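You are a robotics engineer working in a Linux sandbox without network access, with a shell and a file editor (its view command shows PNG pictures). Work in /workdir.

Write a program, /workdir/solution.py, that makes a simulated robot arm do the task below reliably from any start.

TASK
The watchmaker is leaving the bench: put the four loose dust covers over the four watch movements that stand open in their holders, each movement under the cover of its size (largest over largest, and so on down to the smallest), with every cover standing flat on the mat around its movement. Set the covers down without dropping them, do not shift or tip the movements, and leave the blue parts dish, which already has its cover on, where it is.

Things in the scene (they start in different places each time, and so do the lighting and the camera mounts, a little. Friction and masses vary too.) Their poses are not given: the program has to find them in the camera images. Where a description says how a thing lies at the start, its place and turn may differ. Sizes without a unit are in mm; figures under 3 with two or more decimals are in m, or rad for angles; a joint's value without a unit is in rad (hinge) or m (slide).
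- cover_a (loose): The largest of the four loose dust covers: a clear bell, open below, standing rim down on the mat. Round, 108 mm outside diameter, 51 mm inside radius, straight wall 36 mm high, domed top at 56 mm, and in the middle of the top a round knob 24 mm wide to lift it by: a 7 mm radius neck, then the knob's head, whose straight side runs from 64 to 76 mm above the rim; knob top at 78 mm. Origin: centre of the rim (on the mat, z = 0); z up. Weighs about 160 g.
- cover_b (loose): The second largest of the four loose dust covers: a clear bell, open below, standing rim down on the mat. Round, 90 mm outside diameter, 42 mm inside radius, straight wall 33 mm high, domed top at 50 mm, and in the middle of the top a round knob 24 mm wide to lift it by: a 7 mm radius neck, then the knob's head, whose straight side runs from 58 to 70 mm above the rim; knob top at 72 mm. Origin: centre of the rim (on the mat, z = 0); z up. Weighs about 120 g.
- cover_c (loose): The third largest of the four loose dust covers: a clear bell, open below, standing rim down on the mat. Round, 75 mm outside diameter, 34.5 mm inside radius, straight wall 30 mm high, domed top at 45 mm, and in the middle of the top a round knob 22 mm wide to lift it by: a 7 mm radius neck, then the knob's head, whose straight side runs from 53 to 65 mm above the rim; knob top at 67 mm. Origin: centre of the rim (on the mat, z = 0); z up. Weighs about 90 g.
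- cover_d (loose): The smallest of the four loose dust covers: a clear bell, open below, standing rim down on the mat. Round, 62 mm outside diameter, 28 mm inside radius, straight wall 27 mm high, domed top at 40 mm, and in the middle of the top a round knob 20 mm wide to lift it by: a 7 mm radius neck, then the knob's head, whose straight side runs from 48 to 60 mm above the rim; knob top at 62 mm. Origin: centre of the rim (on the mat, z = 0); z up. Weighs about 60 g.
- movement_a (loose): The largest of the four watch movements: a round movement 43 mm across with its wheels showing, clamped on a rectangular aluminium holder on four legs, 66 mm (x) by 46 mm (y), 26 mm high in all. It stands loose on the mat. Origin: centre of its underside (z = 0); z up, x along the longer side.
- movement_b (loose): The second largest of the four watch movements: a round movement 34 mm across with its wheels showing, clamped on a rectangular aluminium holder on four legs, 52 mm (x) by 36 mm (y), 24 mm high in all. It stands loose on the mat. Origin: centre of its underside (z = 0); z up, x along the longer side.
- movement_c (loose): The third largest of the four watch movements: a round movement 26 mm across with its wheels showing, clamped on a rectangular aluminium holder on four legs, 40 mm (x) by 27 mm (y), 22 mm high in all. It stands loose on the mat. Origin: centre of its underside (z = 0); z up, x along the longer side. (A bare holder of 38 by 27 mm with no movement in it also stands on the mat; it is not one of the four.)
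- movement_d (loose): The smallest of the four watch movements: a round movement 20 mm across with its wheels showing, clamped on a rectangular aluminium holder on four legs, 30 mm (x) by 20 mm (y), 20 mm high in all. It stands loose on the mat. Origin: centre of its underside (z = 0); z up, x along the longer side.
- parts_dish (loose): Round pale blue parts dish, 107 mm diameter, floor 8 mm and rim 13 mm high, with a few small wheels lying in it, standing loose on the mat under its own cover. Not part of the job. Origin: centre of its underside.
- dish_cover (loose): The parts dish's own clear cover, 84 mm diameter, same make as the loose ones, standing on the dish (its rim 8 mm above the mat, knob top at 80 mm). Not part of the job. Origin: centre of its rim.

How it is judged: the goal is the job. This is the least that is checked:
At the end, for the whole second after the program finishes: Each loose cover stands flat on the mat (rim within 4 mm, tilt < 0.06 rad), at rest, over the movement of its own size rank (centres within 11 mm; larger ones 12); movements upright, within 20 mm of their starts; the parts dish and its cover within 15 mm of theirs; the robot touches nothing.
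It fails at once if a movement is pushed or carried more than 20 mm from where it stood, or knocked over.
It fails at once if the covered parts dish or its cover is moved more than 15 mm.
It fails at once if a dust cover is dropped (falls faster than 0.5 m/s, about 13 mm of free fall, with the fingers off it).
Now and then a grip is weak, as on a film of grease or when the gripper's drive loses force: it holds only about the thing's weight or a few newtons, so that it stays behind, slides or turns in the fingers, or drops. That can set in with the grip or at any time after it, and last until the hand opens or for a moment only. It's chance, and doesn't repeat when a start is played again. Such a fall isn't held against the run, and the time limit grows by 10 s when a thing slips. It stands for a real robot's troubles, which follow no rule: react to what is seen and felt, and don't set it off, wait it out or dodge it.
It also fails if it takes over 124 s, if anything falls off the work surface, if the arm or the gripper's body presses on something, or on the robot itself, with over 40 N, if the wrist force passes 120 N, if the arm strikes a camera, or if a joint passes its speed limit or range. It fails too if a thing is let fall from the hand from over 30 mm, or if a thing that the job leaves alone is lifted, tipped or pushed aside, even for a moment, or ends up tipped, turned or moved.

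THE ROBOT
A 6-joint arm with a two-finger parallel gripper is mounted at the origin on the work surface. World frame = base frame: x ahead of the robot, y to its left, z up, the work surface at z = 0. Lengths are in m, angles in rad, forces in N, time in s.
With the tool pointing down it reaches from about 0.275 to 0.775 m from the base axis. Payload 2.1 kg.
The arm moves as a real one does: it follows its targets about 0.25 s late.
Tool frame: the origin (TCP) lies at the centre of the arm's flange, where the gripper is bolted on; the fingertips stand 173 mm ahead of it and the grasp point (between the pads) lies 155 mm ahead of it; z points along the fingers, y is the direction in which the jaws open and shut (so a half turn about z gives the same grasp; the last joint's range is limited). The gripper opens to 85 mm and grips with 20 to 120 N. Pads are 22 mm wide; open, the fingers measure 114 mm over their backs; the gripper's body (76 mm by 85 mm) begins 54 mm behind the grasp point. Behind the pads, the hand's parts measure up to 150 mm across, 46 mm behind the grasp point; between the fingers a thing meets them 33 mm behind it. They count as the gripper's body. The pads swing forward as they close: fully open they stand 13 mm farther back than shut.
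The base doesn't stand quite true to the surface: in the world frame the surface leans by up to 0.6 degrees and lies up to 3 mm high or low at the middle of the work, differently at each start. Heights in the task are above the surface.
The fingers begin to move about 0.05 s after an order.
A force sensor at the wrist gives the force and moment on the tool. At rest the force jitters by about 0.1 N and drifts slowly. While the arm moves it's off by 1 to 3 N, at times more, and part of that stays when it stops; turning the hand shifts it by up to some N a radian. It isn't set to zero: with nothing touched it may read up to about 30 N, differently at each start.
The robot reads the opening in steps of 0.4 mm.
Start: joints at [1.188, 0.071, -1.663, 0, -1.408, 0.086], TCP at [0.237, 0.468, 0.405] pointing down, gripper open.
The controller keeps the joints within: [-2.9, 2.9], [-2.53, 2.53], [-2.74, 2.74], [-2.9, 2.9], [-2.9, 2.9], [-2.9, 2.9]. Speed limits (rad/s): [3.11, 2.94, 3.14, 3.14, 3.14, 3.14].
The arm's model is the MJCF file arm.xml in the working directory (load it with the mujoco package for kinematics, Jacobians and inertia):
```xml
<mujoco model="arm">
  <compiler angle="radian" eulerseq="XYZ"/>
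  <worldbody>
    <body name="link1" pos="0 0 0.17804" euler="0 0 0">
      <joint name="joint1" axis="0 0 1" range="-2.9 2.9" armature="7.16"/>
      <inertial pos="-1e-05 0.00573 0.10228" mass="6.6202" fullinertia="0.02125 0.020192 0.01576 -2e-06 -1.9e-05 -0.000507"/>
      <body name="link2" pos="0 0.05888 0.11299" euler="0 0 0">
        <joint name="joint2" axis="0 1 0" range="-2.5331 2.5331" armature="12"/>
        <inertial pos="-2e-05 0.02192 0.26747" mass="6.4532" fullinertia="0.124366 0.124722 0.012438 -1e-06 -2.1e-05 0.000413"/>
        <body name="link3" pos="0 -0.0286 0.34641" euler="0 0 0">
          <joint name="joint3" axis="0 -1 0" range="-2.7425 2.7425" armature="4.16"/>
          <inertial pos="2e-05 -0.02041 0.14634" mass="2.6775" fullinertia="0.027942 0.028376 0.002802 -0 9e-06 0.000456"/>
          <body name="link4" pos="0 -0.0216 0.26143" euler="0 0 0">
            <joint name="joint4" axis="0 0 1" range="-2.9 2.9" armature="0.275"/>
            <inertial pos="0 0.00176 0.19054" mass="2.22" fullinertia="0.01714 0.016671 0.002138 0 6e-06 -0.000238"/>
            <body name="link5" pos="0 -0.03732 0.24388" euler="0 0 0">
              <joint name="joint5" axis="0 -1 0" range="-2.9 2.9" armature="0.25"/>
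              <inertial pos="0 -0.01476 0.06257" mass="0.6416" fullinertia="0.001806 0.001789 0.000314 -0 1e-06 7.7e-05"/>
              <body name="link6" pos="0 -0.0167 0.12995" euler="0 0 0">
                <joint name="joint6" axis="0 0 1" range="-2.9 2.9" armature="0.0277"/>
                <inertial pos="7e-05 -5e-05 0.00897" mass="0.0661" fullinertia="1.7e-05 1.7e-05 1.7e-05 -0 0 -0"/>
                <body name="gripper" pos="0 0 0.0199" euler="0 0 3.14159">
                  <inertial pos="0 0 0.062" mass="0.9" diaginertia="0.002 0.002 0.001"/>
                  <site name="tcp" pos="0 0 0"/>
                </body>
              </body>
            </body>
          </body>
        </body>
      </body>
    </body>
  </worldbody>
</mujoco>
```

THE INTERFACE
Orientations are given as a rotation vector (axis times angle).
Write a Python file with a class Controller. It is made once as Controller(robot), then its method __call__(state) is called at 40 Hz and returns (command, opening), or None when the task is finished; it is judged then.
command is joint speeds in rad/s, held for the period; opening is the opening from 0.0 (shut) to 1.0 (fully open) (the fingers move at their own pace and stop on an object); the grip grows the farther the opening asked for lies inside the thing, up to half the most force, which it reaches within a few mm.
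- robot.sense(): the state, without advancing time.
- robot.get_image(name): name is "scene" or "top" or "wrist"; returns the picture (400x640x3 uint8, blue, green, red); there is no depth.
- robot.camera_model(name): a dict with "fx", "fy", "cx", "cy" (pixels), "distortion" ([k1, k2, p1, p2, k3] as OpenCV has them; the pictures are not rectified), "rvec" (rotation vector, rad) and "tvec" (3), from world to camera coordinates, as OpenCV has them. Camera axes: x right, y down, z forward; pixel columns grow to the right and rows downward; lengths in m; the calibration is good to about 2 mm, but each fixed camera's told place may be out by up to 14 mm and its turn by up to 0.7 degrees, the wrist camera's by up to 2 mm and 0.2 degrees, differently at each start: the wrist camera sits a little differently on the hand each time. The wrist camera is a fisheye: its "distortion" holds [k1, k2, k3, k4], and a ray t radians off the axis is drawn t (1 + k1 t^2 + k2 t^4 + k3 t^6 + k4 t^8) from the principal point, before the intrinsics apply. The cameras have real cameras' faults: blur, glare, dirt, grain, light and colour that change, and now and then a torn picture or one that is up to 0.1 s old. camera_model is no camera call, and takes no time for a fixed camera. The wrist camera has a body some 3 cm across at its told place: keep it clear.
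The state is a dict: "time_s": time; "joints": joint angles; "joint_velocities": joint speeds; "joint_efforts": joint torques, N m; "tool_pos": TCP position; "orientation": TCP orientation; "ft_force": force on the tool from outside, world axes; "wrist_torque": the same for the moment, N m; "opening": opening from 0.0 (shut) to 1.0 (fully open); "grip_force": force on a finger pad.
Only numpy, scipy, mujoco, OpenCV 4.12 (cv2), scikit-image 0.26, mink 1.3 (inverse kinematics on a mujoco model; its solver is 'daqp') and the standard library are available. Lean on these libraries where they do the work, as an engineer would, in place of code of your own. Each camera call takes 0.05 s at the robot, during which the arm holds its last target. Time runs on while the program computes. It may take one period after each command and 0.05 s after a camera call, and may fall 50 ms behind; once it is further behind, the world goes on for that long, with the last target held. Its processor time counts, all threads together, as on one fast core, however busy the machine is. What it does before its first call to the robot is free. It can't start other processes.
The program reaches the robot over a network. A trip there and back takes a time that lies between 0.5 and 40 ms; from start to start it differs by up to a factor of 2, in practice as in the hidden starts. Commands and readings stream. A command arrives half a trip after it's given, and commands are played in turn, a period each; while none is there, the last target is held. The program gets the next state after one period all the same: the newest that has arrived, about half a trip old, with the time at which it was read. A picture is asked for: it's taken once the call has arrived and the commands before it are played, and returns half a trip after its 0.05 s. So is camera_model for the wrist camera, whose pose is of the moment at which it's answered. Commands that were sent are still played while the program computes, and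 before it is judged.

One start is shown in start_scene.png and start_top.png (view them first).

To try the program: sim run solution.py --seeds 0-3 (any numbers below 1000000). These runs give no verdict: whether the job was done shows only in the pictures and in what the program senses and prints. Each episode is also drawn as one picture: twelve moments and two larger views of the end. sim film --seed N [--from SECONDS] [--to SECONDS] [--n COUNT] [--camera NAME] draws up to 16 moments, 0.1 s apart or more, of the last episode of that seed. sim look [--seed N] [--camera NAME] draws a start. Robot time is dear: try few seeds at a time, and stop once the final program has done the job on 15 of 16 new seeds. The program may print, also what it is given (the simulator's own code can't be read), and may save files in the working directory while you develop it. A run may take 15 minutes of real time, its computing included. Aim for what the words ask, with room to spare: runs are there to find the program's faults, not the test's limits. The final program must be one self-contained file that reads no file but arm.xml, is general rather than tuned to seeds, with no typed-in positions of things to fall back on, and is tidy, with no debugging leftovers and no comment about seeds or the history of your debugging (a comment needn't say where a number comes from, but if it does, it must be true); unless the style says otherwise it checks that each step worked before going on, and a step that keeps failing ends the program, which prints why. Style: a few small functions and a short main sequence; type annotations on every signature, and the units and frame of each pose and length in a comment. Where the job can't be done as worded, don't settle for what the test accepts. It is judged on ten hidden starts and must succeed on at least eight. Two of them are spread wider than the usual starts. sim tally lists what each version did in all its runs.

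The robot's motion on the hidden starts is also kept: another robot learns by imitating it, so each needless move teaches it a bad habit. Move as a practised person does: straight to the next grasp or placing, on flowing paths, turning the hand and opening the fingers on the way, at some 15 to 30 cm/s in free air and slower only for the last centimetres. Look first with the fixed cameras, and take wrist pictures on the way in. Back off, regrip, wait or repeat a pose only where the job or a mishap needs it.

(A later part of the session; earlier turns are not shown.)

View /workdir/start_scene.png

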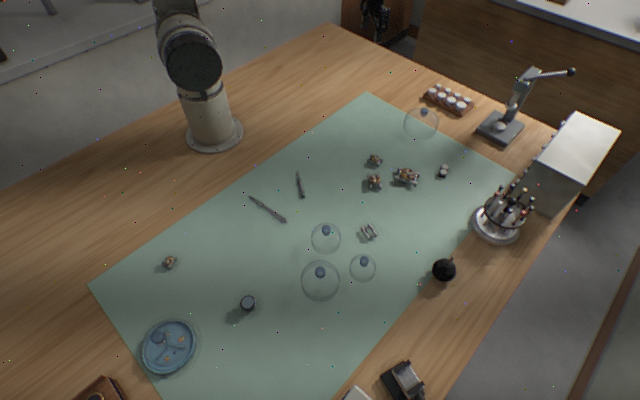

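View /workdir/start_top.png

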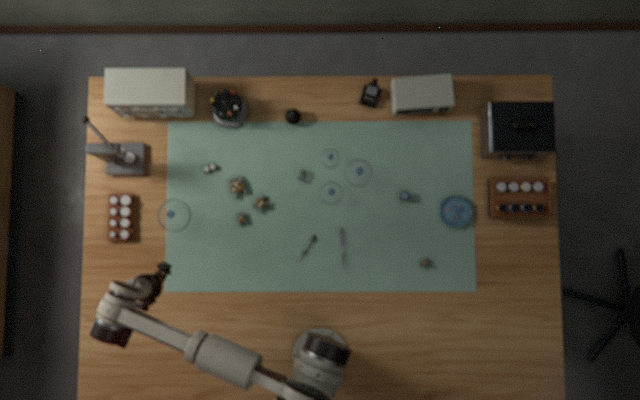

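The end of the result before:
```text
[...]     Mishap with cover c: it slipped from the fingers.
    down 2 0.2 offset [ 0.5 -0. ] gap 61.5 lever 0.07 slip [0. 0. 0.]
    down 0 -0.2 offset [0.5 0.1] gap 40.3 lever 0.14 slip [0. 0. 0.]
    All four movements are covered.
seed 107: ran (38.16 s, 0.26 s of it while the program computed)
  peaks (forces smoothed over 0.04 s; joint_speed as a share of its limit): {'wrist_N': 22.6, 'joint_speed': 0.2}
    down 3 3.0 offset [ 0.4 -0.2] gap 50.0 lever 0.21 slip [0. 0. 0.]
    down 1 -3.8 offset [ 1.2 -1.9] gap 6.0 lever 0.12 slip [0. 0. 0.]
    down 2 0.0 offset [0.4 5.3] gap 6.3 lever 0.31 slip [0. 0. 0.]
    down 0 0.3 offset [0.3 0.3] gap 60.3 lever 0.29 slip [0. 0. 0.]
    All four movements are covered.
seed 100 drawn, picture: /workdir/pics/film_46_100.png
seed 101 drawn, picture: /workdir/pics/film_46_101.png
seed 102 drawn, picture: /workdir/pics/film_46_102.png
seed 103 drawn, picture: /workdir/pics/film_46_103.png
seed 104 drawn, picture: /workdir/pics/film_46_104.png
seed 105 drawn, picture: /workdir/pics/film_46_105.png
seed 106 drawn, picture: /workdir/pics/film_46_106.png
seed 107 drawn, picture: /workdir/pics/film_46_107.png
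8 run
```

```bash
cd /workdir; python dev/k.py 101 102 103 104; cp m.png m2.png; python dev/replay.py 100 | head -90
```

View /workdir/m.png

View /workdir/m2.png

```text
101 0 final offset [ 2.82 -7.9   0.21] fits [ 0.14 -0.1  -0.02 -0.01] votes [4.   2.78 0.   0.  ]
101 1 final offset [-0.5  -0.19  0.42] fits [-0.19  0.19 -0.09  0.03] votes [3.06 3.98 2.06 0.  ]
101 2 final offset [0.32 0.12 0.19] fits [-0.25 -0.17  0.2   0.08] votes [0.   2.6  3.99 1.26]
101 3 final offset [0.09 0.32 0.01] fits [-0.32 -0.26 -0.12  0.19] votes [97.62 97.62 98.82  1.61]
102 0 final offset [ 8.44 -0.19  0.21] fits [ 0.22 -0.09  0.01  0.13] votes [3.93 3.28 0.   0.  ]
102 1 final offset [-0.56 -0.56  0.07] fits [-0.22  0.17 -0.09  0.03] votes [2.07 3.92 3.05 0.  ]
102 2 final offset [-0.02 -0.02  0.06] fits [-0.28 -0.19  0.22 -0.01] votes [0.   1.8  3.95 2.16]
102 3 final offset [-0.9  -0.9  -0.08] fits [-0.36 -0.31 -0.23  0.08] votes [98.1 98.1 98.1  1.9]
103 0 final offset [ 7.91 -3.31  0.12] fits [ 0.13 -0.14 -0.03 -0.04] votes [ 2.62  3.46  1.45 99.49]
103 1 final offset [-0.1  -0.11  0.01] fits [-0.19  0.23 -0.1   0.04] votes [3.32 3.92 1.63 0.  ]
103 2 final offset [-0.44  0.15  0.16] fits [-0.28 -0.19  0.17 -0.03] votes [0.91 3.58 3.63 0.  ]
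103 3 final offset [-1.05  0.46  0.08] fits [-0.32 -0.27 -0.14  0.22] votes [0.   0.   2.06 3.96]
104 0 final offset [-0.85  9.33  0.26] fits [ 0.1  -0.09 -0.07  0.03] votes [3.95 2.21 0.   0.  ]
104 1 final offset [-4.18  1.78  0.64] fits [-0.17  0.24  0.    0.03] votes [3.01 3.99 2.12 0.  ]
104 2 final offset [-0.17 -0.15 -0.09] fits [-0.26 -0.17  0.26 -0.02] votes [0.   2.68 3.99 1.15]
104 3 final offset [-0.44  0.15 -0.15] fits [-0.3  -0.26 -0.15  0.24] votes [0.   0.   2.38 3.91]
t 0.8333 tip [0.24 0.47 0.23] v [-0. -0. -0.]
   movement3 d=0.46 search 50 step 1.5 [ 0.5  36.32] [0.18 0.25 0.59 0.79] abs [470.5  408.82]
   -> age -0.14075819527865457 plane [-0.24  0.04 -0.8 ] mount [-0.12  0.05 -0.06] 42ms
t 2.325 tip [0.36 0.24 0.17] v [ 0.13 -0.24 -0.07]
   dish    0 d=0.32 search 38 step 0.9 [ 9.11 -6.67] [0. 0. 0. 0.] abs [359.94 275.98]
   movement3 d=0.33 search 26 step 1.0 [-3.97  3.8 ] [0.17 0.22 0.4  0.72] abs [472.64 403.66]
   movement0 d=0.39 search 27 step 1.4 [-1.12 11.09] [0.78 0.55 0.67 0.64] abs [640.29 231.42]
   movement3 d=0.41 search 25 step 1.5 None [0.07 0.09 0.13 0.2 ] abs None
   cover   3 d=0.43 search 20 step 1.5 None [0.45 0.51 0.52 0.61] abs None
   movement1 d=0.47 search 27 step 1.5 [-5.94  4.5 ] [0.28 0.57 0.31 0.29] abs [438.19 -42.52]
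   -> age -0.198421822169428 plane [-1.15  0.18 -2.12] mount [-0.14 -0.   -0.29] 109ms
t 3.0667 tip [0.45 0.08 0.12] v [ 0.13 -0.23 -0.07]
   movement3 d=0.28 search 42 step 1.0 None [0.08 0.1  0.11 0.24] abs None
   cover   3 d=0.29 search 31 step 0.8 [ 1.92 -1.18] [0.17 0.13 0.35 0.98] abs [484.83  24.33]
   movement1 d=0.32 search 17 step 1.1 [-2.69 -0.34] [0.33 0.8  0.4  0.55] abs [437.72 -43.96]
   cover   0 d=0.35 search 18 step 1.3 [ 1.83 -2.36] [0.88 0.2  0.48 0.58] abs [ 572.38 -105.05]
   dish    0 d=0.35 search 18 step 1.3 [-2.49  0.84] [0. 0. 0. 0.] abs [356.9  277.26]
   movement3 d=0.40 search 14 step 1.5 [-0.06 -0.01] [0.16 0.24 0.5  0.73] abs [471.08 406.33]
   movement2 d=0.42 search 25 step 1.5 None [0.13 0.2  0.34 0.23] abs None
   -> age -0.24430452543924852 plane [-0.97  0.27 -3.44] mount [-0.24 -0.12 -0.24] 112ms
t 3.6917 tip [0.48 0.03 0.09] v [ 0.02 -0.01 -0.07]
   cover   3 d=0.25 search 13 step 0.6 [-0.38  0.38] [0.17 0.11 0.35 0.99] abs [484.66  23.96]
   movement3 d=0.25 search 23 step 0.7 None [0.09 0.11 0.15 0.34] abs None
   cover   0 d=0.28 search 12 step 0.8 [0.41 0.18] [0.99 0.07 0.22 0.49] abs [ 572.34 -104.54]
   movement0 d=0.31 search 15 step 1.2 [-0.85 -1.1 ] [0.8  0.55 0.62 0.79] abs [639.57 231.11]
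   movement2 d=0.35 search 25 step 1.5 None [0.11 0.17 0.34 0.22] abs None
   -> age -0.09806735264462131 plane [-0.88 -0.14 -3.33] mount [-0.23 -0.19 -0.22] 84ms
t 6.2917 tip [0.48 0.17 0.1 ] v [-0.01  0.28  0.  ]
   movement3 d=0.26 search 40 step 1.0 None [0.05 0.06 0.1  0.16] abs None
   movement0 d=0.26 search 37 step 0.9 [-0.73  7.03] [0.79 0.47 0.59 0.74] abs [639.41 238.85]
   movement3 d=0.34 search 11 step 1.3 [-0.24  0.14] [0.17 0.23 0.43 0.71] abs [468.7  410.68]
   -> age 0.20467741900107891 plane [-0.96 -0.26 -2.95] mount [-0.24 -0.9  -0.18] 71ms
t 7.0333 tip [0.47 0.35 0.1 ] v [-0.01  0.26 -0.  ]
   movement3 d=0.25 search 28 step 0.7 [-1.11  1.2 ] [0.14 0.21 0.32 0.73] abs [470.75 407.11]
   movement0 d=0.31 search 11 step 1.1 [0.93 2.75] [0.82 0.45 0.56 0.45] abs [641.55 236.83]
   movement3 d=0.37 search 24 step 1.5 None [0.02 0.02 0.02 0.02] abs None
   movement0 d=0.40 search 26 step 1.5 None [0.14 0.15 0.2  0.32] abs None
   -> age 0.12000245958614027 plane [-1.06 -1.68 -2.  ] mount [-0.28 -0.93 -0.21] 73ms
t 7.575 tip [0.47 0.4  0.09] v [-0.    0.02 -0.03]
   movement3 d=0.25 search 10 step 0.7 None [0.15 0.13 0.21 0.54] abs None
   movement0 d=0.35 search 13 step 1.5 None [0.45 0.26 0.31 0.32] abs None
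   -> age 0.1371568298270043 plane [-1.06 -1.68 -1.99] mount [-0.28 -0.97 -0.21] 27ms
down 3 6.1 offset [0.1 0. ] gap 86.4 lever 0.3 slip [0. 0. 0.]
t 9.5417 tip [0.47 0.41 0.08] v [0.   0.   0.13]
   cover   3 d=0.23 search 17 step 0.6 [-0.03  0.47] [0.17 0.11 0.25 0.99] abs [471.94 406.47]
   movement0 d=0.34 search 19 step 1.5 None [0.49 0.29 0.34 0.33] abs None
   -> age 0.5181605507731972 plane [-2.74 -1.56  8.38] mount [-0.45 -0.95 -0.64] 38ms
t 11.5667 tip [0.56 0.   0.1 ] v [ 0.06 -0.27 -0.  ]
   movement3 d=0.26 search 38 step 1.0 None [0.05 0.05 0.08 0.15] abs None
   cover   0 d=0.29 search 30 step 0.9 [-1.19 -2.02] [ 0.96 -0.16 -0.38 -0.01] abs [ 571.45 -109.65]
   movement0 d=0.32 search 14 step 1.2 [ 1.98 -3.72] [0.7  0.58 0.6  0.74] abs [643.01 226.24]
   cover   2 d=0.37 search 18 step 1.5 [ 2.51 -4.38] [-0.1   0.17  0.67  0.08] abs [ 607.96 -241.05]
   movement2 d=0.37 search 24 step 1.5 [-5.96  3.39] [0.25 0.41 0.67 0.45] abs [ 483.14 -206.56]
   -> age 0.7786287938499782 plane [-2.6  -1.97  7.45] mount [-0.51 -0.92 -0.6 ] 49ms
t 12.3167 tip [ 0.59 -0.17  0.1 ] v [ 0.06 -0.26 -0.  ]
   cover   2 d=0.26 search 30 step 0.7 [-0.29 -1.84] [0.07 0.39 0.97 0.1 ] abs [ 607.   -237.64]
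   movement3 d=0.38 search 25 step 1.5 None [0.08 0.11 0.13 0.16] abs None
   -> age 0.7580431223047679 plane [-2.61 -1.99  7.47] mount [-0.52 -0.92 -0.61] 23ms
t 12.9083 tip [ 0.61 -0.23  0.09] v [ 0.   -0.02 -0.06]
   cover   2 d=0.25 search 14 step 0.6 [-0.86  2.65] [0.14 0.27 0.99 0.16] abs [ 605.92 -233.68]
   -> age 0.8184178759975866 plane [-2.32 -1.45  6.84] mount [-0.49 -0.92 -0.54] 17ms
t 15.2 tip [ 0.54 -0.22  0.1 ] v [-0.21  0.05  0.01]
   cover   0 d=0.28 search 24 step 0.8 [-0.48  2.59] [ 0.99  0.1  -0.19 -0.01] abs [ 571.03 -104.7 ]
   cover   1 d=0.32 search 17 step 1.2 [ 1.58 -1.52] [ 0.22  0.77  0.05 -0.03] abs [ 472.13 -372.92]
   -> age 0.6732467067341524 plane [-1.93 -0.96  6.16] mount [-0.47 -1.09 -0.43] 19ms
t 15.7417 tip [ 0.49 -0.2   0.1 ] v [-0.03  0.01 -0.04]
   movement2 d=0.26 search 13 step 0.7 None [0.18 0.2  0.48 0.34] abs None
   cover   3 d=0.26 search 15 step 0.7 None [0.13 0.27 0.43 0.55] abs None
   cover   0 d=0.27 search 8 step 0.7 [-0.3   1.35] [ 1.    0.07 -0.01  0.17] abs [ 571.07 -104.68]
   cover   1 d=0.30 search 11 step 1.0 [ 1.26 -0.49] [-0.06  0.82 -0.28 -0.12] abs [ 473.27 -372.93]
   movement0 d=0.42 search 25 step 1.5 None [0.33 0.37 0.38 0.44] abs None
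   movement3 d=0.41 search 24 step 1.5 None [0.13 0.14 0.15 0.22] abs None
   -> age 0.639949264570018 plane [-1.77 -0.9   5.85] mount [-0.46 -1.15 -0.39] 39ms
t 16.0417 tip [ 0.48 -0.2   0.09] v [-0.    0.   -0.02]
   movement2 d=0.25 search 12 step 0.7 None [0.18 0.22 0.51 0.36] abs None
   cover   3 d=0.25 search 15 step 0.7 None [0.11 0.24 0.36 0.59] abs None
   cover   0 d=0.26 search 7 step 0.7 [-0.31  0.24] [ 1.    0.1  -0.08  0.21] abs [ 570.88 -105.36]
   cover   1 d=0.29 search 8 step 1.0 [1.   0.09] [-0.03  0.85 -0.14 -0.15] abs [ 473.73 -372.43]
   -> age 0.6627041940117762 plane [-1.76 -0.92  5.81] mount [-0.45 -1.18 -0.38] 31ms
t 16.3417 tip [ 0.48 -0.2   0.09] v [-0.  0. -0.]
   movement2 d=0.24 search 12 step 0.7 None [0.17 0.23 0.5  0.35] abs None
   cover   3 d=0.25 search 14 step 0.6 None [0.04 0.16 0.34 0.55] abs None
   cover   0 d=0.26 search 6 step 0.7 [-0.02  0.78] [ 1.   -0.01 -0.02  0.23] abs [ 571.1  -104.76]
   cover   1 d=0.29 search 7 step 1.0 [ 0.2  -0.82] [-0.15  0.74 -0.25 -0.07] abs [ 473.35 -373.26]
   -> age 0.6490199673108601 plane [-1.69 -0.93  5.66] mount [-0.46 -1.21 -0.36] 30ms
t 16.6333 tip [ 0.48 -0.2   0.09] v [ 0.  0. -0.]
   movement2 d=0.24 search 12 step 0.7 None [0.17 0.22 0.51 0.35] abs None
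   cover   3 d=0.25 search 14 step 0.6 None [0.   0.13 0.31 0.55] abs None
   cover   0 d=0.26 search 6 step 0.7 [0.  0.5] [ 1.    0.   -0.02  0.23] abs [ 571.14 -104.89]
   cover   1 d=0.29 search 7 step 1.0 [ 0.12 -0.56] [-0.14  0.74 -0.21 -0.07] abs [ 473.39 -373.16]
Traceback (most recent call last):
  File "/workdir/dev/replay.py", line 30, in <module>
    c=replay(sys.argv[1])
  File "/workdir/dev/replay.py", line 17, in replay
    while c(r.nx('tick')) is not None: pass
          ~^^^^^^^^^^^^^^
  File "/workdir/solution.py", line 748, in __call__
    return next(self.steps, None)
  File "/workdir/solution.py", line 764, in main
    yield from self.place(cover)
  File "/workdir/solution.py", line 796, in place
    yield from self.approach(movement, self.set_down_point, height, HOVER_HEIGHT)
  File "/workdir/solution.py", line 867, in approach
    self.correct(goal, BLEND)
    ~~~~~~~~~~~~^^^^^^^^^^^^^
  File "/workdir/solution.py", line 881, in correct
    self.look()
    ~~~~~~~~~^^
  File "/workdir/solution.py", line 912, in look
    self.bench.observe(shot)
    ~~~~~~~~~~~~~~~~~~^^^^^^
  File "/workdir/dev/replay.py", line 26, in observe
    print('t',replay.c.arm.state['time_s'],'tip',replay.c.arm.tip,'v',shot.velocity);t0=time.time();obs(b,shot)
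                                                                                                    ~~~^^^^^^^^
  File "/workdir/solution.py", line 453, in observe
    self.measure(thing, shot)
    ~~~~~~~~~~~~^^^^^^^^^^^^^
  File "/workdir/solution.py", line 473, in measure
    offset, fits = locate(thing, shot.view, expected, search, step)
                   ~~~~~~^^^^^^^^^^^^^^^^^^^^^^^^^^^^^^^^^^^^^^^^^^
  File "/workdir/dev/replay.py", line 24, in locate
    print(f'   {t.kind:8s}{t.rank} d={np.linalg.norm(e-v.eye):.2f} search {search*1e3:.0f} step {step*1e3:.1f}',None if o is None else o*1e3,f,'abs',None if o is None else (e[:2]+o)*1e3);return o,f
    ~~~~~^^^^^^^^^^^^^^^^^^^^^^^^^^^^^^^^^^^^^^^^^^^^^^^^^^^^^^^^^^^^^^^^^^^^^^^^^^^^^^^^^^^^^^^^^^^^^^^^^^^^^^^^^^^^^^^^^^^^^^^^^^^^^^^^^^^^^^^^^^^^^^^^^^^^^^^^^^^^^^^^^^^^^^^^^^^^^^^^^
BrokenPipeError: [Errno 32] Broken pipe
```

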